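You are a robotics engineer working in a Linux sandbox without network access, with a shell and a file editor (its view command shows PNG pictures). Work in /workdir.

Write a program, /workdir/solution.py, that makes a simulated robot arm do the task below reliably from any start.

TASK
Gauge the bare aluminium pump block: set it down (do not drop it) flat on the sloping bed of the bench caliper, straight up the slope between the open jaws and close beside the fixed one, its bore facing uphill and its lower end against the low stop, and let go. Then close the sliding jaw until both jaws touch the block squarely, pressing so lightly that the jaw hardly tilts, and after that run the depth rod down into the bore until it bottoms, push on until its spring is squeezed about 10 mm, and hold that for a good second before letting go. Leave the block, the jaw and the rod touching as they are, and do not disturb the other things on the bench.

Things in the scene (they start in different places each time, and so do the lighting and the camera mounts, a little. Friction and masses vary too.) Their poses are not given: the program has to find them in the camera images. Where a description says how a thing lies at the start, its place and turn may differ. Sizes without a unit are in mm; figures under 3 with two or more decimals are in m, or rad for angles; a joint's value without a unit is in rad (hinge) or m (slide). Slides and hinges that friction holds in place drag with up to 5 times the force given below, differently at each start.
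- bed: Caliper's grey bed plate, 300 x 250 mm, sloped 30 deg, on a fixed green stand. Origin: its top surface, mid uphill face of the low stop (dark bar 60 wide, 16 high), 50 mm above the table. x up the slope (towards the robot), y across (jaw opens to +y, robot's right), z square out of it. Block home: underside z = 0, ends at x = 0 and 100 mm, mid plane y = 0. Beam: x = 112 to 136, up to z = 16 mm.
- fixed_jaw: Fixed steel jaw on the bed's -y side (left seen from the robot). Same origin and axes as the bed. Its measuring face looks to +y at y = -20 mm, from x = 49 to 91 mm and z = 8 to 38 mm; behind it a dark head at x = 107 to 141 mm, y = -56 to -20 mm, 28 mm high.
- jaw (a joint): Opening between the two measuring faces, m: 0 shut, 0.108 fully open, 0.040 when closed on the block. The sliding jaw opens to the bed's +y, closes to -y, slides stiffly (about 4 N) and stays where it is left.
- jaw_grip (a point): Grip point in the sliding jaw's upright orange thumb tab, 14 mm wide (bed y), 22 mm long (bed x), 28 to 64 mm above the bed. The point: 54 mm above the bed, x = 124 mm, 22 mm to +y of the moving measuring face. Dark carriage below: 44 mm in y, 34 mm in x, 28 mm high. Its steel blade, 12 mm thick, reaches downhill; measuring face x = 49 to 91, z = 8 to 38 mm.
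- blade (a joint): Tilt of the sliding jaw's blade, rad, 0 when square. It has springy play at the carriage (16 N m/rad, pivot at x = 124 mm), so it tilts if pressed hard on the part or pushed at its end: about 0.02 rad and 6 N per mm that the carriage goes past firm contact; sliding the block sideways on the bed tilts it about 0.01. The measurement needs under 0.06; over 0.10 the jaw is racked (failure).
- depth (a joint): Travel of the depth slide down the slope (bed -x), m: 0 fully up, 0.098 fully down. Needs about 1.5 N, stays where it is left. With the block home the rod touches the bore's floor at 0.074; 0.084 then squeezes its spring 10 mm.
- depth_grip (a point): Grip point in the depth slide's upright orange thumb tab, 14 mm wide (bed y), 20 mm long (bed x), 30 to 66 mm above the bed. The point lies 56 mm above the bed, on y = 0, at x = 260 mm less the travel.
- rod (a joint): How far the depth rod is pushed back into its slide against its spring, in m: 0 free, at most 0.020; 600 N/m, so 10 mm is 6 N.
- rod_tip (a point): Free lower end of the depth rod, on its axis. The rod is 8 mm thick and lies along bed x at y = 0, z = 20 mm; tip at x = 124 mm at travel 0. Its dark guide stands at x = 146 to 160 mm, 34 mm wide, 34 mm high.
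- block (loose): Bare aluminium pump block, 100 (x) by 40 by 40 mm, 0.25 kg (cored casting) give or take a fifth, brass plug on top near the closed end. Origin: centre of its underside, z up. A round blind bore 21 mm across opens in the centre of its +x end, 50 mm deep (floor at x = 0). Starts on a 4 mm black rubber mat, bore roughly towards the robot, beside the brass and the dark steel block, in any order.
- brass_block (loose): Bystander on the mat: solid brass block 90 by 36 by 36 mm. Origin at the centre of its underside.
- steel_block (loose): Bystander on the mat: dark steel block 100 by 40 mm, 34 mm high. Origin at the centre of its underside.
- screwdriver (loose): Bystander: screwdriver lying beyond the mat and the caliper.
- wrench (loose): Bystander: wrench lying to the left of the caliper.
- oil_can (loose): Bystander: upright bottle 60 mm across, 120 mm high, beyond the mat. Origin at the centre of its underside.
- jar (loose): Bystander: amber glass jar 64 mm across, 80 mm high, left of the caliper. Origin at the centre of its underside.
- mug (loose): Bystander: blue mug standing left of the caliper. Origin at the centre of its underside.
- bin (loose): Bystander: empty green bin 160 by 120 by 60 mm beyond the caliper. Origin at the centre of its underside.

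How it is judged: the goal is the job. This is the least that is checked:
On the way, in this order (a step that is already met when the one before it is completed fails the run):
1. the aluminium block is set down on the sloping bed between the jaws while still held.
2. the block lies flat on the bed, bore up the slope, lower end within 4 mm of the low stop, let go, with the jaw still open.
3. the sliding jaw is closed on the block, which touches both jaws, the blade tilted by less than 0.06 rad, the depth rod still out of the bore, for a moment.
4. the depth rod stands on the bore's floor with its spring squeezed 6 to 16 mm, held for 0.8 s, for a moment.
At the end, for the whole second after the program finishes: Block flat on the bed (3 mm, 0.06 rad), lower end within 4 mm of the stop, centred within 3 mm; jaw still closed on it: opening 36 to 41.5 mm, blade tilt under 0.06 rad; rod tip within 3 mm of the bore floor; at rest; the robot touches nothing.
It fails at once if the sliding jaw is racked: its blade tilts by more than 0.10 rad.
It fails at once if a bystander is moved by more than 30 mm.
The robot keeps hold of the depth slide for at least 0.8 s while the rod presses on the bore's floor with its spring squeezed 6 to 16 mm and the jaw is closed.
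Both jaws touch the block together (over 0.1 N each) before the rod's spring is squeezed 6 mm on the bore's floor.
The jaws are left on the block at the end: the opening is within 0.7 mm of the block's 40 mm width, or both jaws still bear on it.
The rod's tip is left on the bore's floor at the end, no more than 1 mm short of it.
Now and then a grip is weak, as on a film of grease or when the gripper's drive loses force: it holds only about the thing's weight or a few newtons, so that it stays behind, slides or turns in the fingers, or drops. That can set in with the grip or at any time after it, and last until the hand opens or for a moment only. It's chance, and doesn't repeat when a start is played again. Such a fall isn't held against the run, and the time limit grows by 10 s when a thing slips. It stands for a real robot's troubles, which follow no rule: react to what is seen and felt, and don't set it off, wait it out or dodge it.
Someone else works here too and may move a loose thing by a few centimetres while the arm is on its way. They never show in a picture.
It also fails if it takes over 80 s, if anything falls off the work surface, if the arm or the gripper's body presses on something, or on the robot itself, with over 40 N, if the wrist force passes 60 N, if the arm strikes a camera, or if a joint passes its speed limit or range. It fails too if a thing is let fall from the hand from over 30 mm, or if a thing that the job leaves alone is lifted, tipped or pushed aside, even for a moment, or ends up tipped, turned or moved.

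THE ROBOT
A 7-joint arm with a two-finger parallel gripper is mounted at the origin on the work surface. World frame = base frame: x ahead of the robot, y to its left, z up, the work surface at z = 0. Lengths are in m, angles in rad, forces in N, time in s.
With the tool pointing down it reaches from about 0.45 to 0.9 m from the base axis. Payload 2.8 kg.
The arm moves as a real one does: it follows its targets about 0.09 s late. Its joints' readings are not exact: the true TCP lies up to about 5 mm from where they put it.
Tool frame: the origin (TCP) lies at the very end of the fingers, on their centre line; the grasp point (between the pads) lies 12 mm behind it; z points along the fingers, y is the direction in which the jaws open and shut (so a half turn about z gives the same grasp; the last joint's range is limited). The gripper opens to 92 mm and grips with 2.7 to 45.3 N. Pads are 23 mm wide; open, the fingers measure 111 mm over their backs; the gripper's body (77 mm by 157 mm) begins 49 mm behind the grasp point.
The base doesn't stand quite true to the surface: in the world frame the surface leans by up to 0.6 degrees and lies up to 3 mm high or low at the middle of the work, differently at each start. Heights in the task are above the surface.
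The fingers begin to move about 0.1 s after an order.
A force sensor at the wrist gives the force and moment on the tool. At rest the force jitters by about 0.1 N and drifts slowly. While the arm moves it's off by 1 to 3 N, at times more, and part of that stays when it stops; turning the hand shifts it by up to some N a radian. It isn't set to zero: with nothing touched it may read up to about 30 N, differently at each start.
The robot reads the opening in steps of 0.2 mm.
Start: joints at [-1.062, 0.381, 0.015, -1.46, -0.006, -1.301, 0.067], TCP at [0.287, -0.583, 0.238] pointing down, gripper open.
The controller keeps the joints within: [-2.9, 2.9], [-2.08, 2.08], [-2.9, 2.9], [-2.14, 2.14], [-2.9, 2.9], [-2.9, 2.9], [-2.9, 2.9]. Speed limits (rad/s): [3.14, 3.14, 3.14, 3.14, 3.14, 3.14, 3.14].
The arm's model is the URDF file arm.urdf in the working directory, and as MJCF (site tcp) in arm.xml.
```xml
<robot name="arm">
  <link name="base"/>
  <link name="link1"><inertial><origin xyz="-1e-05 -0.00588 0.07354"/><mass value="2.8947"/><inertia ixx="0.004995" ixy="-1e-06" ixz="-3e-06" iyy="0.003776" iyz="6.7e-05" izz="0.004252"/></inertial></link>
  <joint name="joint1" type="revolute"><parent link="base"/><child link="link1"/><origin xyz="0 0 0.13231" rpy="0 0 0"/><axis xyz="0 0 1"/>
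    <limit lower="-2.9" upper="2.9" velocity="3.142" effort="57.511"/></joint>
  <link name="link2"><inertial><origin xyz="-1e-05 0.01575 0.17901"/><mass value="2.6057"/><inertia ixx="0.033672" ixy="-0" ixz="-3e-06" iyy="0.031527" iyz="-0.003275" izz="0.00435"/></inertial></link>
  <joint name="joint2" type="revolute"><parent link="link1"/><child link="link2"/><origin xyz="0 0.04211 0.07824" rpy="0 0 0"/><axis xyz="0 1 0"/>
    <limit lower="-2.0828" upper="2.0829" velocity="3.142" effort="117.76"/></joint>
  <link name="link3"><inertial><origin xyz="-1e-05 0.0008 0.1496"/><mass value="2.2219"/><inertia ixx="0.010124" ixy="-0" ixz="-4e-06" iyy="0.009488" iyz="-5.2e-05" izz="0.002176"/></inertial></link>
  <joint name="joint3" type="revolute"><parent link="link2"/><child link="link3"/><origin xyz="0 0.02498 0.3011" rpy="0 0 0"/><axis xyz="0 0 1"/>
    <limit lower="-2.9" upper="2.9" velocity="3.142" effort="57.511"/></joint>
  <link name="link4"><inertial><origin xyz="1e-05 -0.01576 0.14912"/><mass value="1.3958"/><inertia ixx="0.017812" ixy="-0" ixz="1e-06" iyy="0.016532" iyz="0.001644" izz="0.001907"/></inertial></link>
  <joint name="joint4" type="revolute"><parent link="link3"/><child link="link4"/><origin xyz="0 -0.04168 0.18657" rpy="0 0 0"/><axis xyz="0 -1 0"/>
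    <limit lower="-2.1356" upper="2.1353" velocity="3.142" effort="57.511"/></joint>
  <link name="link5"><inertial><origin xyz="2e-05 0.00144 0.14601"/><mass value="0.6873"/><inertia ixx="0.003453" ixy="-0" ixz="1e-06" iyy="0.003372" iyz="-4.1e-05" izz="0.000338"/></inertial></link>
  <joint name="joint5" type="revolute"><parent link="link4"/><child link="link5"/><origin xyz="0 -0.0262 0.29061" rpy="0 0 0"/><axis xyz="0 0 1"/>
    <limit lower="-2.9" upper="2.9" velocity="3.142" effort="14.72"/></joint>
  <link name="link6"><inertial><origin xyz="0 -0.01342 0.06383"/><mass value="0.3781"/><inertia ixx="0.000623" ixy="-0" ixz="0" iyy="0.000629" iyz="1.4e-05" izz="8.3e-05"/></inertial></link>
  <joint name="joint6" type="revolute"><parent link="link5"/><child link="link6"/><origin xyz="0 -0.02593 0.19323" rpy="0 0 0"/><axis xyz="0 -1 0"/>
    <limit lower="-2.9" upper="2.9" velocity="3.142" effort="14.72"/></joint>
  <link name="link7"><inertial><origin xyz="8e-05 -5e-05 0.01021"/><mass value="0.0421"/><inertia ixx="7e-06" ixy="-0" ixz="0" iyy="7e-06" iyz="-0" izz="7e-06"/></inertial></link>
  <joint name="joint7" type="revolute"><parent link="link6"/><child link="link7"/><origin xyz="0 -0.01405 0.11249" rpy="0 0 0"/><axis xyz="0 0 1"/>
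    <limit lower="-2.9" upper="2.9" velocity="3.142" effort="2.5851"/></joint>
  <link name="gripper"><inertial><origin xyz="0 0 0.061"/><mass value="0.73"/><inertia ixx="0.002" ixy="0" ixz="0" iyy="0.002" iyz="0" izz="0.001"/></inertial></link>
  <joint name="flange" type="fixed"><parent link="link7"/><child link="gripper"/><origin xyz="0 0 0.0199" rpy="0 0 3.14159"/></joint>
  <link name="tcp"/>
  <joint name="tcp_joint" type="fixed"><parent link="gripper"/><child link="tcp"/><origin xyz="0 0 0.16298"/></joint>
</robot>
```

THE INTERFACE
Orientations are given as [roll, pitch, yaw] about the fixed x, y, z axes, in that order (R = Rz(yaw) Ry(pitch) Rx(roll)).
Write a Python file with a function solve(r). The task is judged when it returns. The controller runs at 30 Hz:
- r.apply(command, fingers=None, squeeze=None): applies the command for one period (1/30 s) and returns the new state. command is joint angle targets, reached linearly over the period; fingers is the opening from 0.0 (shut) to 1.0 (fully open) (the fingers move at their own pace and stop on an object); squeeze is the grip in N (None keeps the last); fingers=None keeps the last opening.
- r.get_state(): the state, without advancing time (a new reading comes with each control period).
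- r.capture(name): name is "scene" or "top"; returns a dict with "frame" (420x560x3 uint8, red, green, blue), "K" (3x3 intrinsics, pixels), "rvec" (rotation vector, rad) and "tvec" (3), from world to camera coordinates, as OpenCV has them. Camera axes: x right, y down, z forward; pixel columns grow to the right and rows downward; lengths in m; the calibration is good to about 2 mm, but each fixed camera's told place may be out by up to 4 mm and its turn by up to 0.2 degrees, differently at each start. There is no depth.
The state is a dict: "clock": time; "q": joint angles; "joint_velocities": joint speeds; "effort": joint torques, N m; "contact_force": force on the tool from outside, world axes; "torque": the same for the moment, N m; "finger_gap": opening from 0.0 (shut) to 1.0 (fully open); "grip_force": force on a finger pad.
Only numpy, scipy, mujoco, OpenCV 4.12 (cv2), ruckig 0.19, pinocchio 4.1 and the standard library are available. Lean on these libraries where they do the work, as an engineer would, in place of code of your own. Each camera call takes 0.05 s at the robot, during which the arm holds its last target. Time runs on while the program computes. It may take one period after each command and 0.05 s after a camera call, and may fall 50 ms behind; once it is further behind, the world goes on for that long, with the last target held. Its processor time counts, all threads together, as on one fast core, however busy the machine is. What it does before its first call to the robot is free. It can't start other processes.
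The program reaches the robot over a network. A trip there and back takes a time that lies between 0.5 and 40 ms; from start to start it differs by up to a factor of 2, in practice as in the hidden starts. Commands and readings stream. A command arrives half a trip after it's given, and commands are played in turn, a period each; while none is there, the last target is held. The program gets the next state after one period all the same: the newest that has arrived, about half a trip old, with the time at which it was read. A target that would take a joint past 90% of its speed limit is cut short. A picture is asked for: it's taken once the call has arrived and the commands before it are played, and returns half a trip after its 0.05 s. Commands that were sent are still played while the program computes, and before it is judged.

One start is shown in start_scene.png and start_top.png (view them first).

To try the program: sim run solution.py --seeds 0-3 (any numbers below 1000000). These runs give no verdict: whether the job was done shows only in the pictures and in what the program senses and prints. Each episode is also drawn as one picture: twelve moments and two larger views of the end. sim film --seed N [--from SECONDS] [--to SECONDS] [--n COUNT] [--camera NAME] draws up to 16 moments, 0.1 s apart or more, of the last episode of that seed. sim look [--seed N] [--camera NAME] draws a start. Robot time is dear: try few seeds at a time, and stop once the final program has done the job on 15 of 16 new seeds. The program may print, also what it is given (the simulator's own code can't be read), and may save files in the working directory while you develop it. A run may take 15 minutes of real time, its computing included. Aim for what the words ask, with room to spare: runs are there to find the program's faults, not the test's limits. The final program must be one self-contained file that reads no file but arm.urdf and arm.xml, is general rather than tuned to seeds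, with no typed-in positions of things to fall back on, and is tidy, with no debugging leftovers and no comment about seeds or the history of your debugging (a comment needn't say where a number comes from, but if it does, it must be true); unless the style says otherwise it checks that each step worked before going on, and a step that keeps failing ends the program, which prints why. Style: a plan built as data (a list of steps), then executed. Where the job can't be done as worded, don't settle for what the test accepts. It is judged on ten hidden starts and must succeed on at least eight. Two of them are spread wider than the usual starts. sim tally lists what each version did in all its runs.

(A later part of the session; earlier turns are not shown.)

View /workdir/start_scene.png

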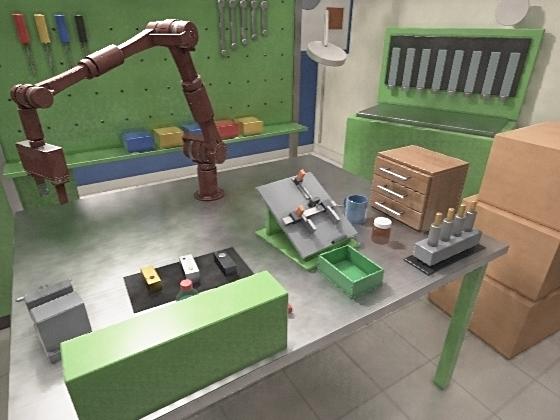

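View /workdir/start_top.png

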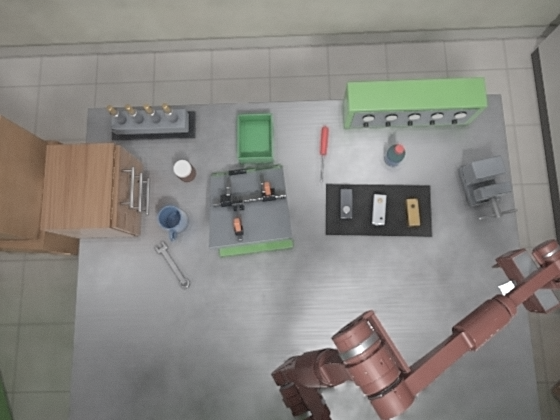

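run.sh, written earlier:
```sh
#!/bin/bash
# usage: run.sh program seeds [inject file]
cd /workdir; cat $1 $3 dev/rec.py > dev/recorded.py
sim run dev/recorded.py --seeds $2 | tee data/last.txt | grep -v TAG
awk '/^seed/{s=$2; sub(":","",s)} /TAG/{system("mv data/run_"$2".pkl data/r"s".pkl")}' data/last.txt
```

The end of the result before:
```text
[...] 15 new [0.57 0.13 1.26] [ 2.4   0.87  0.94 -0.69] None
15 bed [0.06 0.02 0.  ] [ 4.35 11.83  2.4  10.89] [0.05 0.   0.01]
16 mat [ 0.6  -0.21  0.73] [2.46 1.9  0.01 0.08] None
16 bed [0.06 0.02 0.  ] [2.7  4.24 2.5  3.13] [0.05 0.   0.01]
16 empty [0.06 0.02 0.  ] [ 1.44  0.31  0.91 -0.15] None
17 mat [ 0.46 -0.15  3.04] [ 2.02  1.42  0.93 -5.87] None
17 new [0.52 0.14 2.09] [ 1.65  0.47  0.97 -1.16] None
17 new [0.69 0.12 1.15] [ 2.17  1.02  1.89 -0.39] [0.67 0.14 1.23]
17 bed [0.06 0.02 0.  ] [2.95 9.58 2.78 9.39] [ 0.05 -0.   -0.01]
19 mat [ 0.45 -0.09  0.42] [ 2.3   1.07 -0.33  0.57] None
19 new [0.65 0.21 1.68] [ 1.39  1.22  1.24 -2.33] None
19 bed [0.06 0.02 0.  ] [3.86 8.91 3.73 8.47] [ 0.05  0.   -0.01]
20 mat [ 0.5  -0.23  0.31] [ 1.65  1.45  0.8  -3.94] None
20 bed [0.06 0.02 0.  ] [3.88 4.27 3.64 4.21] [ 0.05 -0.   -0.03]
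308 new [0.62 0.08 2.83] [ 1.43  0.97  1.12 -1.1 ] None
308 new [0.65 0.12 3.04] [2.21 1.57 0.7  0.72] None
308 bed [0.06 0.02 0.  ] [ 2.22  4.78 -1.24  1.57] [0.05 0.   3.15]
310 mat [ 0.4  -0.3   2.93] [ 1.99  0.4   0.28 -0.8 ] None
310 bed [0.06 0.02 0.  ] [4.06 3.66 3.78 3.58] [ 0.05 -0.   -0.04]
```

```bash
cd /workdir; PYTHONPATH=dev python - <<'E'
from ed import *
between("FACE_POINTS = ","PLUG_POINTS",'''FACE_POINTS = [*itertools.product((-12, 0, 12), (-11, 0, 11)),
               *itertools.product((24, 32, 40), (-11, -4)),
               *itertools.product((-42, -19), (-12, 12)), (41, 9)]
''')
between("    def yellow(rgb):","\n\ndef locate_block",'''    def yellow(rgb):
        return (rgb[..., 0] - rgb[..., 2]) / rgb.mean(2)

    face, plug, port = colours(FACE_POINTS), colours(PLUG_POINTS), colours(PORT_POINTS)
    level = np.median(face.mean(2), axis=1)
    glare = np.interp(level, (230, 245), (1, 3))    # an overexposed face washes the marks out
    return np.min([glare * (yellow(plug).mean(1) - np.quantile(yellow(face), 0.9, axis=1)) / 0.035,
                   glare * (face.mean(2).min(1) - port.mean(2).min(1)) / (0.1 * level + 2),
                   0.25 * level / (face.std(1).max(1) + 1)], axis=0)
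''')
save()
E
export OMP_NUM_THREADS=1; sed -i 's|/2>1.1|/2>.8|' dev/fp.py; python dev/fp.py; python dev/wide.py | sed 's/ bed.*like/ /; s/ q .*//' | paste - - - - - -
```

```text
3 bed [0.06 0.02 0.  ] [3.58 3.16 3.38 2.96] [ 0.05 -0.   -0.03]
5 bed [0.06 0.02 0.  ] [3.58 5.61 3.54 5.36] [ 0.05  0.   -0.  ]
6 bed [0.06 0.02 0.  ] [3.13 4.57 3.01 4.58] [ 0.05 -0.   -0.01]
7 new [0.55 0.27 2.83] [ 4.05  0.68  0.71 -2.64] [0.56 0.27 2.94]
7 bed [0.06 0.02 0.  ] [7.4  5.59 7.38 5.32] [ 0.05  0.   -0.02]
8 bed [0.06 0.02 0.  ] [3.38 9.97 2.69 9.34] [ 0.05 -0.   -0.03]
9 bed [0.06 0.02 0.  ] [1.83 9.12 1.18 8.25] [ 0.05  0.   -0.  ]
10 bed [0.06 0.02 0.  ] [3.17 3.61 2.76 3.49] [ 0.05  0.   -0.01]
11 bed [0.06 0.02 0.  ] [2.91 5.4  2.39 5.43] [ 0.05 -0.    0.01]
12 bed [0.06 0.02 0.  ] [4.2  7.13 4.01 6.7 ] [ 0.05 -0.   -0.05]
13 bed [0.06 0.02 0.  ] [3.09 0.75 1.57 0.73] [ 0.05  0.   -0.  ]
14 bed [0.06 0.02 0.  ] [3.83 4.07 2.38 0.77] [0.05 0.   0.03]
15 new [0.57 0.13 1.26] [  1.65  -0.01   1.36 -10.28] None
15 bed [0.06 0.02 0.  ] [ 3.93 12.36  2.11 11.72] [0.05 0.   0.02]
16 bed [0.06 0.02 0.  ] [2.38 4.65 2.15 2.79] [0.05 0.   0.02]
17 bed [0.06 0.02 0.  ] [ 2.93 10.39  2.11 10.07] [ 0.05  0.   -0.  ]
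19 bed [0.06 0.02 0.  ] [3.59 9.7  3.54 9.25] [ 0.05  0.   -0.01]
20 bed [0.06 0.02 0.  ] [3.63 4.55 3.26 4.39] [ 0.05 -0.   -0.03]
308 bed [0.06 0.02 0.  ] [  1.92   1.36   1.36 -11.78] None
310 new [0.55 0.31 0.52] [ 1.84  0.66  0.7  -7.83] None
310 bed [0.06 0.02 0.  ] [4.37 3.94 3.93 3.85] [ 0.05 -0.   -0.04]
102  [3.8 3.1]	200  [3.7 9.5]	201  [4.1 1. ]	202  [3.9 2.8]	203  [3.7 2.8]	204  [3.9 4.6]
205  [4.2 2.8]	206  [3.6 2.9]	207  [3.7 1.6]	208  [3.9 1.9]	209  [2.8 1.5]	210  [3.9 3.4]
211  [3.7 6. ]	212  [4.2 2.3]	213  [3.5 2.7]	214  [3.2 1. ]	215  [3.9 3.8]	216  [4.4 2.8]
217  [3.9 1.2]	218  [4.  2.1]	219  [3.3 2.5]	220  [3.2 3.3]	221  [4.2 3.6]	222  [3.8 2.9]
223  [3.7 3.4]	224  [3.8 4.3]	225  [3.4 3.8]	226  [5.8 2.5]	227  [3.5 2.9]	228  [3.2 3.4]
229  [3.7 2.7]	230  [9.  3.1]	231  [4.1 2.3]	232  [4.3 1.8]	233  [4.6 2.6]	234  [3.5 3.9]
235  [4.  3.4]	236  [3.4 3.6]	237  [4.2 4.6]	238  [4.1 0.4]	239  [ 7.9 -1.6]	240  [4.1 3.3]
241  [3.9 2. ]	242  [3.7 3.6]	243  [4.4 0.6]	244  [ 4.4 -2.4]	245  [3.2 3.3]	246  [3.3 4.3]
247  [3.7 2. ]	248  [4.1 3.3]	249  [3.2 1.7]	0  [ 4.1 -2.8]	1  [3.8 2.7]	2  [4.5 0.5]
3  [4.  4.3]	4  [3.4 7.2]	5  [ 4.4 -1.6]	6  [3.8 2.2]	7  [3.6 2.2]	8  [4.1 1.9]
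9  [4.3 1.4]	10  [3.9 1.9]	11  [4.5 2.1]	12  [4.2 1.7]	13  [3.9 3.6]	14  [3.  2.2]
15  [2.9 1.4]	16  [4.1 2.1]	17  [ 4.7 -2.7]	18  [3.6 3.7]	19  [3.5 4.6]	20  [ 3.4 -0.3]
21  [4.2 2.5]	22  [4.6 3.6]	23  [6.4 1.7]
```

```bash
cd /workdir; PYTHONPATH=dev python - <<'E'
from ed import *
between("def locate_block(","def newcomers",'''# reach: how far in x, y and yaw the block may be from a spot; ways: the half turns to try;
# clear_views: how many of the (top, scene) views are sure to show its whole outline.
Search = namedtuple("Search", "reach ways clear_views least_likeness")
ON_MAT = Search((6 * MM, 4 * MM, 0.1), (0, np.pi), 1, 1.7)
ON_BENCH = Search((20 * MM, 20 * MM, 0.3), (0, np.pi), 1, 2.0)
ON_BED = Search((8 * MM, 28 * MM, 0.5), (0,), 2, 1.0)


def locate_block(views, plane, spots, search):
    """(x, y, yaw) on the plane of the block if it lies plug up near one of the spots, else None."""
    def likeness(places):
        return np.max([block_likeness(view, plane, places) for view in views], axis=0)

    xs, ys, turns = (np.arange(-r, r + step / 2, step)
                     for r, step in zip(search.reach, (2 * MM, 2 * MM, 0.05)))
    offsets = np.array(list(itertools.product(xs, ys, np.add.outer(search.ways, turns).ravel())))
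    for spot in spots:
        scores = likeness(spot + offsets)
        place, _ = fit(views[:search.clear_views],
                       lambda x, y, yaw: block_model(plane @ pose(x, y, yaw=yaw)),
                       spot + offsets[scores.argmax()], (1.5 * MM, 1.5 * MM, 0.03),
                       (0.02, 0.02, 0.3))
        # Chance patterns may resemble the marks, but seldom once the block's outline is fitted.
        if (scores.max() + likeness(place[None])[0]) / 2 > search.least_likeness:
            return place
    return None


def locate_between_jaws(views, bed):
    return locate_block(views, bed, [(55 * MM, 24 * MM, 0)], ON_BED)


''')
rep("spots, (6 * MM, 4 * MM, 0.1))","spots, ON_MAT)"); rep("spots, (20 * MM, 20 * MM, 0.3))","spots, ON_BENCH)")
save()
E
cat > dev/inj3.py <<'E'

_bg=balanced_grip; _E=[]
def _pick(job):
    global balanced_grip
    tag='%.5f'%job.robot.caps[0][2]['tvec'][0]
    e={'0.02066':pose(0,0,-.020,pitch=.26)@pose(z=.012),'0.04345':pose(0,0,-.016,pitch=-.26)@pose(z=.012),'0.05711':pose(.009,0,0)}.get(tag,pose())
    balanced_grip=lambda a,b:_bg(a,b)@e
    try: pick_up(job)
    except Fault as f:
        print('(',f,')')
        if 'middle' not in str(f): raise
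    job.grip=job.grip@np.linalg.inv(e)
PLAN[2]=PLAN[2]._replace(action=_pick)
def _sd(job):
    rl=job.arm.relax
    def relax(d,clearance=0.): print('relax',place_in(job.bed,job.arm.pose@np.linalg.inv(job.grip))/MM); rl(d,clearance)
    job.arm.relax=relax
    try: set_down(job)
    finally: job.arm.relax=rl
PLAN[4]=PLAN[4]._replace(action=_sd)
E
OMP_NUM_THREADS=1 python dev/loc.py | paste - - - | awk '{print $5,$8}' | sort | uniq -c; dev/run.sh solution.py 0,1,2,308 dev/inj3.py | grep -v drawn; sim tally | tail -2
```

```text
     18 True None
seed 0: ran (66.28 s, 1.93 s of it while the program computed)
  peaks (forces smoothed over 0.04 s; joint_speed as a share of its limit): {'wrist_N': 9.22, 'joint_speed': 0.43}
  printed:
     10.0 relax [56.0566 21.7476 19.1265]
     11.2 relax [62.2231 20.1194 19.0541]
     12.5 relax [66.6368 21.4611 18.9694]
     14.2 relax [71.5663 22.119  18.8839]
     16.9 relax [50.0183 19.9959 19.259 ]
     18.1 relax [51.0584 19.2069  8.1609]
     28.4 check_block: the block is not seen lying against the stop beside the fixed jaw
     40.7 check_block: the block is not seen lying against the stop beside the fixed jaw
     52.8 check_block: the block is not seen lying against the stop beside the fixed jaw
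     65.0 check_block: the block is not seen lying against the stop beside the fixed jaw
     65.0 Stopping: check_block failed 4 times.
seed 1: ran (48.38 s, 1.06 s of it while the program computed)
  peaks (forces smoothed over 0.04 s; joint_speed as a share of its limit): {'wrist_N': 18.79, 'joint_speed': 0.48}
  printed:
     11.3 relax [56.3641 20.8749  5.5381]
     12.3 relax [52.0728 20.0043  5.7309]
     13.0 relax [52.1294 20.0244  5.531 ]
     31.3 Jaw closed to 39.3 mm, pressing with 5.7 N.
     42.1 Floor felt at 74.3 mm, spring held squeezed 10.1 mm.
     47.1 Done. The cameras show opening 38.2 mm, depth travel 84.9 mm, block 0.6 mm from the stop, 0.3 mm off centre.
seed 2: ran (52.6 s, 1.13 s of it while the program computed)
  peaks (forces smoothed over 0.04 s; joint_speed as a share of its limit): {'wrist_N': 18.44, 'joint_speed': 0.47}
  printed:
      2.8 ( the block has been moved )
      2.8 _pick: the block has been moved
     15.9 relax [56.3333 21.7733  1.7623]
     16.7 relax [56.4483 20.821   2.1074]
     17.5 relax [55.6989 19.88    1.6689]
     36.1 Jaw closed to 39.7 mm, pressing with 5.7 N.
     46.5 Floor felt at 69.9 mm, spring held squeezed 10.0 mm.
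     51.3 Done. The cameras show opening 43.1 mm, depth travel 84.7 mm, block 1.3 mm from the stop, 2.6 mm off centre.
seed 308: ran (48.39 s, 1.04 s of it while the program computed)
  peaks (forces smoothed over 0.04 s; joint_speed as a share of its limit): {'wrist_N': 18.87, 'joint_speed': 0.48}
  printed:
     11.1 relax [57.6169 20.3796  2.5069]
     12.5 relax [50.5693 19.4367  3.0151]
     13.2 relax [50.6477 19.5116  2.5392]
     31.3 Jaw closed to 38.9 mm, pressing with 5.7 N.
     42.2 Floor felt at 73.4 mm, spring held squeezed 10.1 mm.
     47.1 Done. The cameras show opening 41.3 mm, depth travel 84.1 mm, block 0.1 mm from the stop, 1.8 mm off centre.
4 run
version 13, dev/recorded.py: 4 runs, on seeds 0-2,308; peak wrist force 19 N, highest fall 0 mm, largest shift of a thing to be left alone 0 mm
The program as it stands hasn't run.
```

```bash
cd /workdir; python dev/chk.py 0 2; cat > dev/ck2.py <<'E'
from chk import *
np.set_printoptions(precision=1,suppress=True,linewidth=200); cv2.setNumThreads(1); MM=1e-3
fit=S.fit
for s in (0,1,2,3,5,6,7,8,9,10,11,12,13,14,15,16,17,19,20,308,310):
    S.fit=fit; j,log,caps,marks=get(s); I=[k for k,c in enumerate(caps) if c[0]=='top' and c[1]['clock']>20][-2:]
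    for i in I:
        V=[S.View(c,j.shifts[n]) for n,_,c in caps[i:i+2]]; g=[]
        S.fit=lambda v,m,p,*a:(g.append(p),fit(v,m,p,*a))[1]
        p=S.locate_between_jaws(V,j.bed); m=lambda x,y,a:S.block_model(j.bed@S.pose(x,y,yaw=a))
        shut=i==I[-1] and s!=0; C=S.caliper_model(j.bed,.04 if shut else j.opening,.081 if shut else j.travel)
        f=lambda V,m:fit(V,m,(.05,0,0),(.0015,.0015,.03),(.02,.02,.3))[0]/MM
        print(s,'grid',g[0]/MM,'fit',p/MM,'home',f(V,m),'ctx',f(V,lambda *p:C+m(*p)))
E
OMP_NUM_THREADS=1 python dev/ck2.py
```

View /workdir/pics/z.png

```text
0 grid [57. -0. -0.] fit [59.  -0.2 -0.9] home [59.  -0.2 -1.6] ctx [58.7  0.3  4.8]
0 grid [  57.   -2. -100.] fit [58.9 -0.2 -3.6] home [58.8 -0.1 -1.4] ctx [58.6  0.3  3.4]
1 grid [49. -2. -0.] fit [50.6  0.  10.5] home [50.7  0.1  9.4] ctx [50.6  1.4 -7.5]
1 grid [ 49.  -2. -50.] fit [50.3 -0.3  3.3] home [ 49.9   3.7 127. ] ctx [ 50.6  -0.1 -10. ]
2 grid [53. -2. -0.] fit [51.   2.2 20.2] home [51.1  2.3 18.9] ctx [51.3  3.1 20.6]
2 grid [  51.   -0. -100.] fit [ 51.3   0.6 -15. ] home [51.5  0.7 -4.9] ctx [51.2  2.1 -8. ]
3 grid [49. -0. -0.] fit [50.6  0.9 -3.7] home [50.6  1.  -5.7] ctx [ 50.7   3.1 -31.3]
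3 grid [ 49.  -2. -50.] fit [ 51.   -1.3 -28. ] home [ 50.7  -0.7 -15.9] ctx [ 50.7   0.7 -23.9]
5 grid [49.  2. 50.] fit [50.2  1.4  4.1] home [50.2  1.5  4. ] ctx [50.5  2.1  7.6]
5 grid [49.  2. 50.] fit [50.5  0.7 -2.5] home [50.5  0.6 -5.8] ctx [ 50.4   1.4 -11.7]
6 grid [ 49.  -2. -50.] fit [50.5 -0.6 -5.6] home [50.3 -0.4 -0.1] ctx [50.6 -0.4 -5.6]
7 grid [ 49.  -0. -50.] fit [ 49.8   0.4 -20.5] home [ 49.8   0.3 -20.6] ctx [ 50.3   1.  -26.5]
8 grid [ 49.  -2. -50.] fit [ 49.4  -1.2 -33.7] home [ 49.4  -1.2 -30.6] ctx [ 49.2  -0.6 -26.8]
9 grid [ 51.  -0. -50.] fit [53.   0.  -2.8] home [52.8  0.5 12.2] ctx [ 52.7   0.5 -12.3]
10 grid [ 51.  -2. -50.] fit [ 52.2   0.3 -10. ] home [52.3  0.6 -0.3] ctx [52.3  1.  -7.5]
11 grid [49. -0. 50.] fit [49.2 -0.6 13.4] home [49.3 -0.7  8.6] ctx [49.3 -0.  -1.1]
12 grid [ 51.  -4. -50.] fit [ 50.1  -2.3 -52.5] home [ 50.   -1.4 -30. ] ctx [50.4  0.6 -5.3]
13 grid [47. -2. 50.] fit [50.   2.4  4.4] home [50.   2.5  2.9] ctx [50.2  3.1 -5.3]
13 grid [49. -0. -0.] fit [50.   1.3 -4.1] home [50.   1.3 -4.1] ctx [50.   2.5 -8.7]
14 grid [ 49.  -4. -50.] fit [51.   2.9 32.8] home [50.9  3.8 58. ] ctx [ 51.2   1.5 -13.3]
15 grid [49. -0. -0.] fit [50.2  1.4 -5.3] home [50.2  1.4 -5.1] ctx [50.3  1.7 -1.1]
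15 grid [49.  2. 50.] fit [50.3  1.9 22.8] home [50.3  1.3  3.3] ctx [50.6  1.2 -7.3]
16 grid [49. -0. -0.] fit [49.8  2.  20.8] home [49.8  2.  21.4] ctx [50.3  1.6 -5.2]
17 grid [49. -0. -0.] fit [50.2  0.1 -3.3] home [50.2  0.1 -2.9] ctx [ 50.4   0.3 -16.3]
19 grid [ 51.  -2. -50.] fit [ 50.7   0.2 -11.9] home [50.7  0.3 -8.4] ctx [ 51.1   1.  -15.3]
20 grid [49. -0. 50.] fit [ 50.1  -1.1 -31. ] home [ 50.   -1.2 -32.3] ctx [ 50.4  -0.4 -24.2]
308 grid [ 49.  -0. 100.] fit [50.1  1.6 12.3] home [50.   1.6  9.9] ctx [ 50.    3.6 -10.1]
Traceback (most recent call last):
  File "/workdir/dev/ck2.py", line 12, in <module>
    print(s,'grid',g[0]/MM,'fit',p/MM,'home',f(V,m),'ctx',f(V,lambda *p:C+m(*p)))
                                 ~^~~
TypeError: unsupported operand type(s) for /: 'NoneType' and 'float'
```

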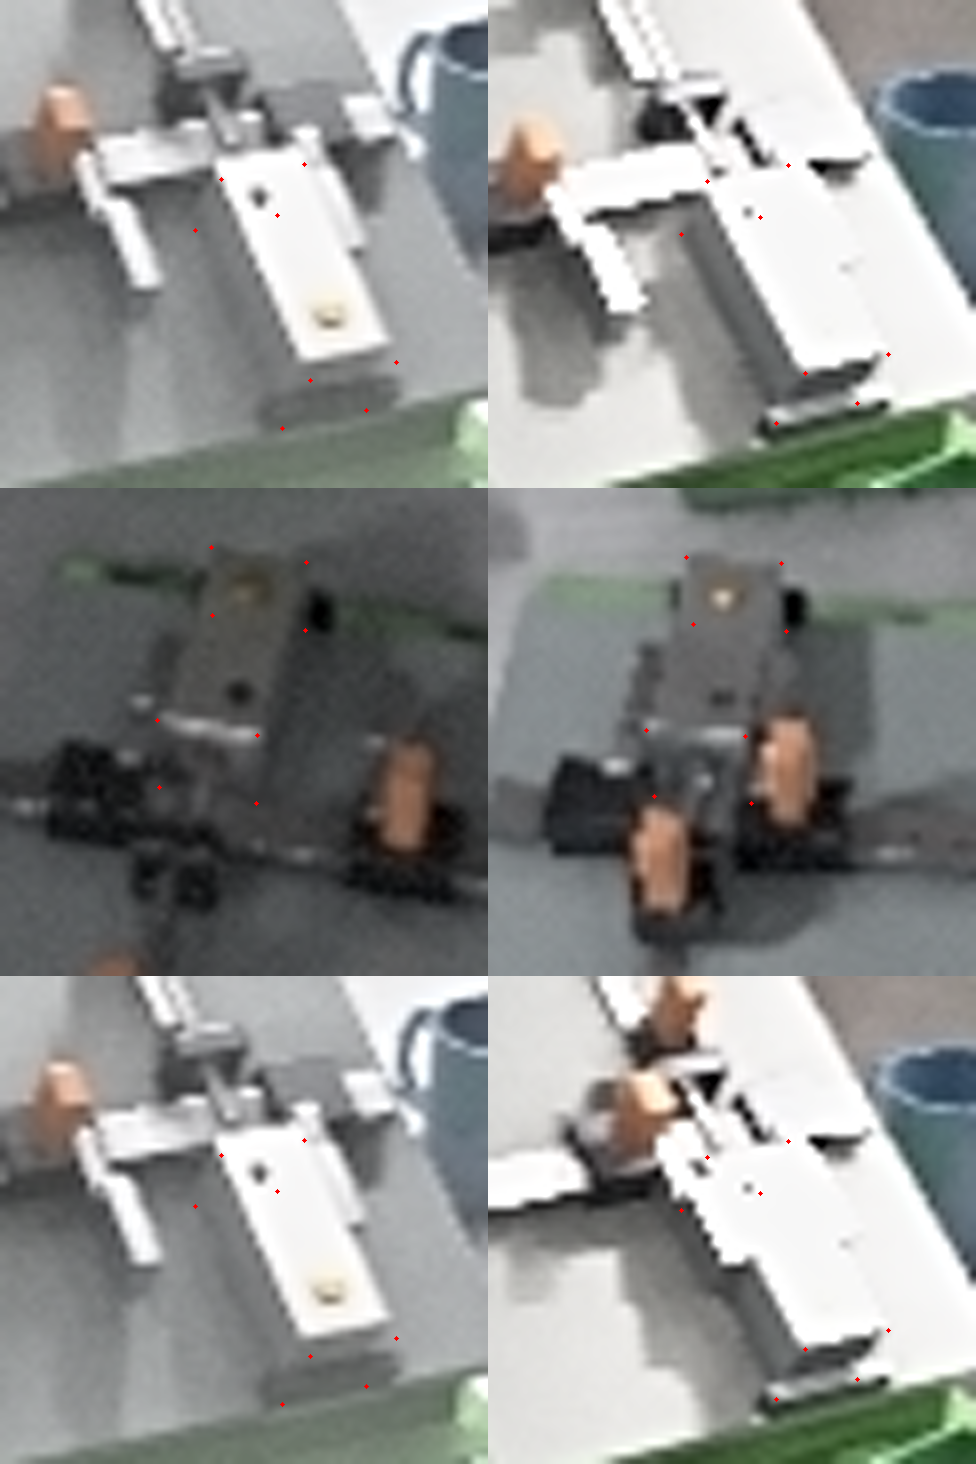

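```bash
cd /workdir; cp solution.py dev/sol_v13.py; PYTHONPATH=dev python - <<'E'
from ed import *
between("        free = (self.shrink(","\n\ndef fit(",'''        self.background = self.shading(labels == 0)
        self.shadings = {f: self.shading(labels == f + 1) for f in self.order
                         if count[f + 1] > self.LARGE_FACE * self.ZOOM ** 2}

    def shading(self, region):
        """The region's colours, smoothed and carried a little way past its edges."""
        inside = np.float32(self.shrink(np.float32(region)) > 0.99)
        smooth = (cv2.GaussianBlur(self.image * inside[..., None], (0, 0), self.SMOOTHING)
                  / (cv2.GaussianBlur(inside, (0, 0), self.SMOOTHING)[..., None] + 1e-9))
        return cv2.resize(smooth.round().astype(np.uint8), region.shape[::-1])

    def mismatch(self, model, shift, blur):
        faces, canvas = self.outlines(model, shift), self.background.copy()
        for f in self.order:
            if f in self.shadings:
                blank = np.zeros(canvas.shape[:2], np.uint8)
                cv2.copyTo(self.shadings[f], cv2.fillConvexPoly(blank, faces[f], 1, shift=4), canvas)
            else:
                cv2.fillConvexPoly(canvas, faces[f], self.colours[f], shift=4)
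        return cv2.GaussianBlur(self.shrink(canvas) - self.image, (0, 0), blur).ravel()
''')
rep("    ZOOM = 4\n","    ZOOM = 4\n    LARGE_FACE = 1000       # pixels; a larger face is shaded, a smaller one has one colour\n    SMOOTHING = 2           # pixels\n")
rep("for blur in (2, 1.5, 1, 1, 0.7, 0.7, 0.5, 0.5, 0.5, 0.5):","for blur in FIT_BLURS:")
rep("def fit(views","FIT_BLURS = (2, 1.5, 1, 1, 0.7, 0.7, 0.5, 0.5, 0.5, 0.5)\n\n\ndef fit(views")
save()
E
cat > dev/conv2.py <<'E'
from chk import *
from multiprocessing import Pool
np.set_printoptions(precision=1,suppress=True,linewidth=200); cv2.setNumThreads(1); MM=1e-3
B0=S.FIT_BLURS
def one(a):
    s,L,sm,B=a; S.Patch.LARGE_FACE=L; S.Patch.SMOOTHING=sm; S.FIT_BLURS=B
    j,log,caps,marks=get(s); S.Patch.LARGE_FACE=1e9; S.Patch.SMOOTHING=2; S.FIT_BLURS=B0
    i=[k for k,c in enumerate(caps) if c[0]=='top' and c[1]['clock']>20][-2:][0]
    return np.concatenate([S.fit([S.View(c,j.shifts[n])],lambda x,y:S.block_model(j.bed@S.pose(x,y)),(.05,0),(.0015,.0015),(.02,.02))[0]/MM-[50,0] for n,_,c in caps[i:i+2]])
seeds=(0,1,2,3,5,6,7,8,9,10,11,12,13,14,15,16,17,19,20,308,310)
with Pool(4) as P:
  for L,sm in((1e9,2),(1000,2),(1000,3),(1000,4),(200,3)):
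    for B in(B0,tuple(np.geomspace(2,.5,18)),tuple(np.geomspace(1,.5,18))):
        r=np.array(P.map(one,[(s,L,sm,B) for s in seeds])); print(L,sm,len(B),B[0],'mean',r.mean(0),'std',r.std(0),'max',abs(r).max(0),'seed0',r[0])
E
OMP_NUM_THREADS=1 python dev/conv2.py
```

```text
1000000000.0 2 10 2 mean [1.1 0.1 0.7 0.6] std [2.7 1.9 2.  1.1] max [7.3 3.8 8.9 2.4] seed0 [-4.4  0.8  8.9 -0.1]
1000000000.0 2 18 2.0 mean [1.2 0.1 0.6 0.6] std [2.6 2.  1.4 1.1] max [7.1 4.1 5.3 2.4] seed0 [-3.3  0.8  5.3  0.1]
1000000000.0 2 18 1.0 mean [1.2 0.1 0.6 0.6] std [2.6 2.  1.6 1.1] max [7.4 4.  6.4 2.4] seed0 [-3.8  0.7  6.4  0.1]
1000 2 10 2 mean [ 1.2 -0.1  0.2  0.9] std [2.7 1.7 1.8 1. ] max [7.  3.5 7.6 3. ] seed0 [-4.2  0.7  7.6  0.2]
1000 2 18 2.0 mean [ 1.4 -0.2 -0.   0.9] std [2.5 1.8 0.7 1.1] max [7.  3.5 1.3 2.9] seed0 [-2.1 -0.5  1.3  0.4]
1000 2 18 1.0 mean [ 1.3 -0.1  0.1  0.9] std [2.6 1.8 0.9 1.1] max [7.3 3.5 2.9 3. ] seed0 [-3.2  0.1  2.9  0.3]
1000 3 10 2 mean [ 1.2 -0.2  0.2  0.8] std [2.6 1.8 1.4 1. ] max [7.  3.6 5.5 2.7] seed0 [-2.8  0.4  5.5  0.2]
1000 3 18 2.0 mean [ 1.4 -0.2  0.   0.8] std [2.6 1.8 0.7 1.1] max [7.1 3.5 1.4 2.7] seed0 [-1.  -0.3  1.2  0.4]
1000 3 18 1.0 mean [ 1.3 -0.2  0.1  0.8] std [2.5 1.8 0.8 1.1] max [7.1 3.6 2.1 2.7] seed0 [-1.6 -0.1  2.1  0.2]
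1000 4 10 2 mean [ 1.2 -0.2  0.3  0.8] std [2.5 1.8 1.3 1. ] max [7.1 3.7 5.3 2.7] seed0 [-2.5  0.4  5.3  0.2]
1000 4 18 2.0 mean [ 1.3 -0.2  0.1  0.7] std [2.5 1.8 0.7 1.1] max [7.  3.6 1.5 2.8] seed0 [-1.4 -0.4  1.4  0.2]
1000 4 18 1.0 mean [ 1.3 -0.2  0.2  0.7] std [2.7 1.8 0.8 1. ] max [7.1 3.6 2.3 2.7] seed0 [-2.7  0.   2.3  0.2]
200 3 10 2 mean [ 1.1 -0.2  0.1  0.8] std [2.4 1.8 1.2 1.1] max [6.6 3.6 4.7 2.6] seed0 [-2.9 -0.3  4.7  0.2]
200 3 18 2.0 mean [ 1.4 -0.2 -0.   0.8] std [2.3 1.8 0.7 1.1] max [6.5 3.7 1.4 2.6] seed0 [ 2.7 -0.7  1.1  0.4]
200 3 18 1.0 mean [ 1.7 -0.2  0.   0.8] std [2.9 1.8 0.7 1.1] max [9.1 3.6 1.4 2.6] seed0 [ 9.1 -0.9  1.4  0.3]
```

```bash
cd /workdir; PYTHONPATH=dev python - <<'E'
from ed import *
rep("FIT_BLURS = (2, 1.5, 1, 1, 0.7, 0.7, 0.5, 0.5, 0.5, 0.5)\n\n\n","")
rep("in FIT_BLURS:","in np.geomspace(2, 0.5, 20):")
rep("SMOOTHING = 2 ","SMOOTHING = 3 ")
rep('''                blank = np.zeros(canvas.shape[:2], np.uint8)
                cv2.copyTo(self.shadings[f], cv2.fillConvexPoly(blank, faces[f], 1, shift=4), canvas)
''','''                mask = np.zeros(canvas.shape[:2], np.uint8)
                cv2.fillConvexPoly(mask, faces[f], 1, shift=4)
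                cv2.copyTo(self.shadings[f], mask, canvas)
''')
rep('''        place, _ = fit(views[:search.clear_views],
                       lambda x, y, yaw: block_model(plane @ pose(x, y, yaw=yaw)),
                       spot + offsets[scores.argmax()], (1.5 * MM, 1.5 * MM, 0.03),
                       (0.02, 0.02, 0.3))
''','''        place = fit_block(views[:search.clear_views], plane, spot + offsets[scores.argmax()])
''')
rep("# reach: how far",'''def fit_block(views, plane, guess):
    """Refine the block's (x, y, yaw) on a plane."""
    return fit(views, lambda x, y, yaw: block_model(plane @ pose(x, y, yaw=yaw)), guess,
               (1.5 * MM, 1.5 * MM, 0.03), (0.02, 0.02, 0.3))[0]


# reach: how far''')
between("def check_block(job):","\n\ndef take_tab",'''def check_block(job):
    clear_view(job)
    views, home = job.look("top", "scene"), (BLOCK_LENGTH / 2, 0, 0)
    place = locate_between_jaws(views, job.bed_seen)
    if place is None:       # glare or shade can hide the marks: go by the outline
        require(block_changed(job.first_views[1], views[1], job.bed_seen @ pose(*home)),
                "the block is not between the jaws")
        place = fit_block(views, job.bed_seen, home)
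    require(all(abs(place - home) < (SIGHT, SIGHT, 0.15)),
            "the block is not seen lying against the stop beside the fixed jaw")
''')
between("def block_moved(","    outline =",'''def block_changed(before, now, block):
    """Has it grown darker inside the block's outline, or brighter round it, between two views?"""
''')
rep("not block_moved(","not block_changed(")
rep("        self.first_view = None          # top view of the untouched bench","        self.first_views = None         # (top, scene) of the untouched bench")
rep("job.first_view = views[0]","job.first_views = views"); rep("newcomers(job.first_view,","newcomers(job.first_views[0],")
rep("SIGHT = 5.5 * MM            # under two pixels","SIGHT = 6 * MM              # about two pixels")
save()
E
cat > dev/ck3.py <<'E'
from chk import *
np.set_printoptions(precision=1,suppress=True,linewidth=200); cv2.setNumThreads(1); MM=1e-3
for s in (0,1,2,3,5,6,7,8,9,10,11,12,13,14,15,16,17,19,20,308,310):
    j,log,caps,marks=get(s); i=[k for k,c in enumerate(caps) if c[0]=='top' and c[1]['clock']>20][-2:][0]
    V=[S.View(c,j.shifts[n]) for n,_,c in caps[i:i+2]]; E=[S.View(c,j.shifts[n]) for n,_,c in caps[2:4]]; p=S.locate_between_jaws(V,j.bed); H=j.bed@S.pose(.05)
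    print(s,None if p is None else p/MM,S.fit_block(V,j.bed,(.05,0,0))/MM,S.block_changed(j.first_views[1],V[1],H),'empty',S.locate_between_jaws(E,j.bed),S.block_changed(j.first_views[1],E[1],H))
E
export OMP_NUM_THREADS=1; python dev/ck3.py; python dev/wide.py > data/w.txt; grep -c " bed " data/w.txt; grep FAULT data/w.txt; awk 'length>100' solution.py; sim run solution.py --seeds 400-407 | grep -v drawn
```

```text
0 [51.   0.5  6.8] [51.   0.5  6.6] False empty None False
1 [50.4 -0.1 10.5] [50.4  0.1 12.4] False empty None False
2 [50.9  2.  20.4] [50.9  2.  20.4] True empty None False
3 [50.8  1.4 -7. ] [50.9  1.5 -5.6] True empty None False
5 [50.2  1.6  9.3] [50.3  1.6  8.2] True empty None False
6 [50.  -0.2 -9. ] [50.  -0.2 -8.4] False empty None False
7 [ 49.7   0.7 -25.8] [ 49.7   0.7 -23.6] True empty None False
8 [ 49.1  -0.8 -30.1] [ 49.1  -0.7 -28.8] True empty None False
9 [51.2 -0.6 -3.3] [51.2 -0.2  7.8] True empty None False
10 [ 51.1   0.4 -16.4] [ 51.1   0.4 -16.6] True empty None False
11 [ 49.   -1.2 -16.1] [ 49.   -1.2 -15.8] True empty None False
12 [ 49.9  -1.8 -37.3] [ 49.9  -1.5 -27.1] True empty None False
13 [50.   2.5  5.7] [50.   2.4  6.6] True empty None False
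14 [50.9  4.3 50.5] [50.9  4.4 48.1] False empty None False
15 [50.   1.7 -6. ] [50.   1.6 -7.5] False empty None False
16 [49.8  2.   4.9] [50.   2.2 10.6] True empty None False
17 [50.2  0.2 -4.7] [50.2  0.2 -4.2] True empty None False
19 [ 50.6   0.2 -23.8] [ 50.6   0.3 -21. ] True empty None False
20 [ 50.1  -0.9 -41.4] [ 50.1  -0.9 -42.6] False empty None False
308 [49.8  1.7 11. ] [49.8  1.8 11.2] True empty None False
310 [49.2  1.6 -0.4] [49.2  1.8 -5. ] False empty None False
75
seed 400: ran (48.76 s, 1.84 s of it while the program computed)
  peaks (forces smoothed over 0.04 s; joint_speed as a share of its limit): {'wrist_N': 18.47, 'joint_speed': 0.48}
  printed:
    Jaw closed to 39.3 mm, pressing with 5.8 N.
    Floor felt at 70.1 mm, spring held squeezed 10.1 mm.
    Done. The cameras show opening 40.2 mm, depth travel 81.9 mm, block 0.5 mm from the stop, 0.8 mm off centre.
seed 401: ran (49.88 s, 1.6 s of it while the program computed)
  peaks (forces smoothed over 0.04 s; joint_speed as a share of its limit): {'wrist_N': 15.61, 'joint_speed': 0.47}
  printed:
    Jaw closed to 40.0 mm, pressing with 5.5 N.
    Floor felt at 72.6 mm, spring held squeezed 10.1 mm.
    Done. The cameras show opening 39.2 mm, depth travel 80.1 mm, block 1.1 mm from the stop, 1.3 mm off centre.
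seed 402: ran (49.4 s, 1.6 s of it while the program computed)
  peaks (forces smoothed over 0.04 s; joint_speed as a share of its limit): {'wrist_N': 20.13, 'joint_speed': 0.47}
  printed:
    Jaw closed to 39.2 mm, pressing with 5.7 N.
    Floor felt at 75.0 mm, spring held squeezed 10.0 mm.
    Done. The cameras show opening 39.2 mm, depth travel 78.3 mm, block 0.6 mm from the stop, -0.5 mm off centre.
seed 403: ran (49.69 s, 1.62 s of it while the program computed)
  peaks (forces smoothed over 0.04 s; joint_speed as a share of its limit): {'wrist_N': 13.72, 'joint_speed': 0.48}
  printed:
    Jaw closed to 39.6 mm, pressing with 5.6 N.
    Floor felt at 75.1 mm, spring held squeezed 10.0 mm.
    Done. The cameras show opening 39.3 mm, depth travel 84.9 mm, block 0.1 mm from the stop, 2.5 mm off centre.
seed 404: ran (48.49 s, 1.64 s of it while the program computed)
  peaks (forces smoothed over 0.04 s; joint_speed as a share of its limit): {'wrist_N': 15.27, 'joint_speed': 0.47}
  printed:
    Jaw closed to 39.0 mm, pressing with 5.8 N.
    Floor felt at 71.1 mm, spring held squeezed 10.0 mm.
    Done. The cameras show opening 39.6 mm, depth travel 79.3 mm, block 2.0 mm from the stop, 0.3 mm off centre.
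seed 405: ran (50.21 s, 1.67 s of it while the program computed)
  peaks (forces smoothed over 0.04 s; joint_speed as a share of its limit): {'wrist_N': 18.84, 'joint_speed': 0.48}
  printed:
    Jaw closed to 39.1 mm, pressing with 5.6 N.
    Floor felt at 75.9 mm, spring held squeezed 10.0 mm.
    Done. The cameras show opening 38.9 mm, depth travel 84.5 mm, block -0.4 mm from the stop, -0.8 mm off centre.
seed 406: ran (48.29 s, 1.56 s of it while the program computed)
  peaks (forces smoothed over 0.04 s; joint_speed as a share of its limit): {'wrist_N': 11.02, 'joint_speed': 0.47}
  printed:
    Jaw closed to 39.8 mm, pressing with 5.3 N.
    Floor felt at 72.9 mm, spring held squeezed 10.0 mm.
    Done. The cameras show opening 39.3 mm, depth travel 81.6 mm, block 1.2 mm from the stop, 0.8 mm off centre.
seed 407: ran (49.89 s, 1.48 s of it while the program computed)
  peaks (forces smoothed over 0.04 s; joint_speed as a share of its limit): {'wrist_N': 12.99, 'joint_speed': 0.47}
  printed:
    Jaw closed to 39.1 mm, pressing with 5.7 N.
    Floor felt at 73.5 mm, spring held squeezed 10.0 mm.
    Done. The cameras show opening 39.2 mm, depth travel 78.6 mm, block 1.7 mm from the stop, 0.9 mm off centre.
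8 run
```

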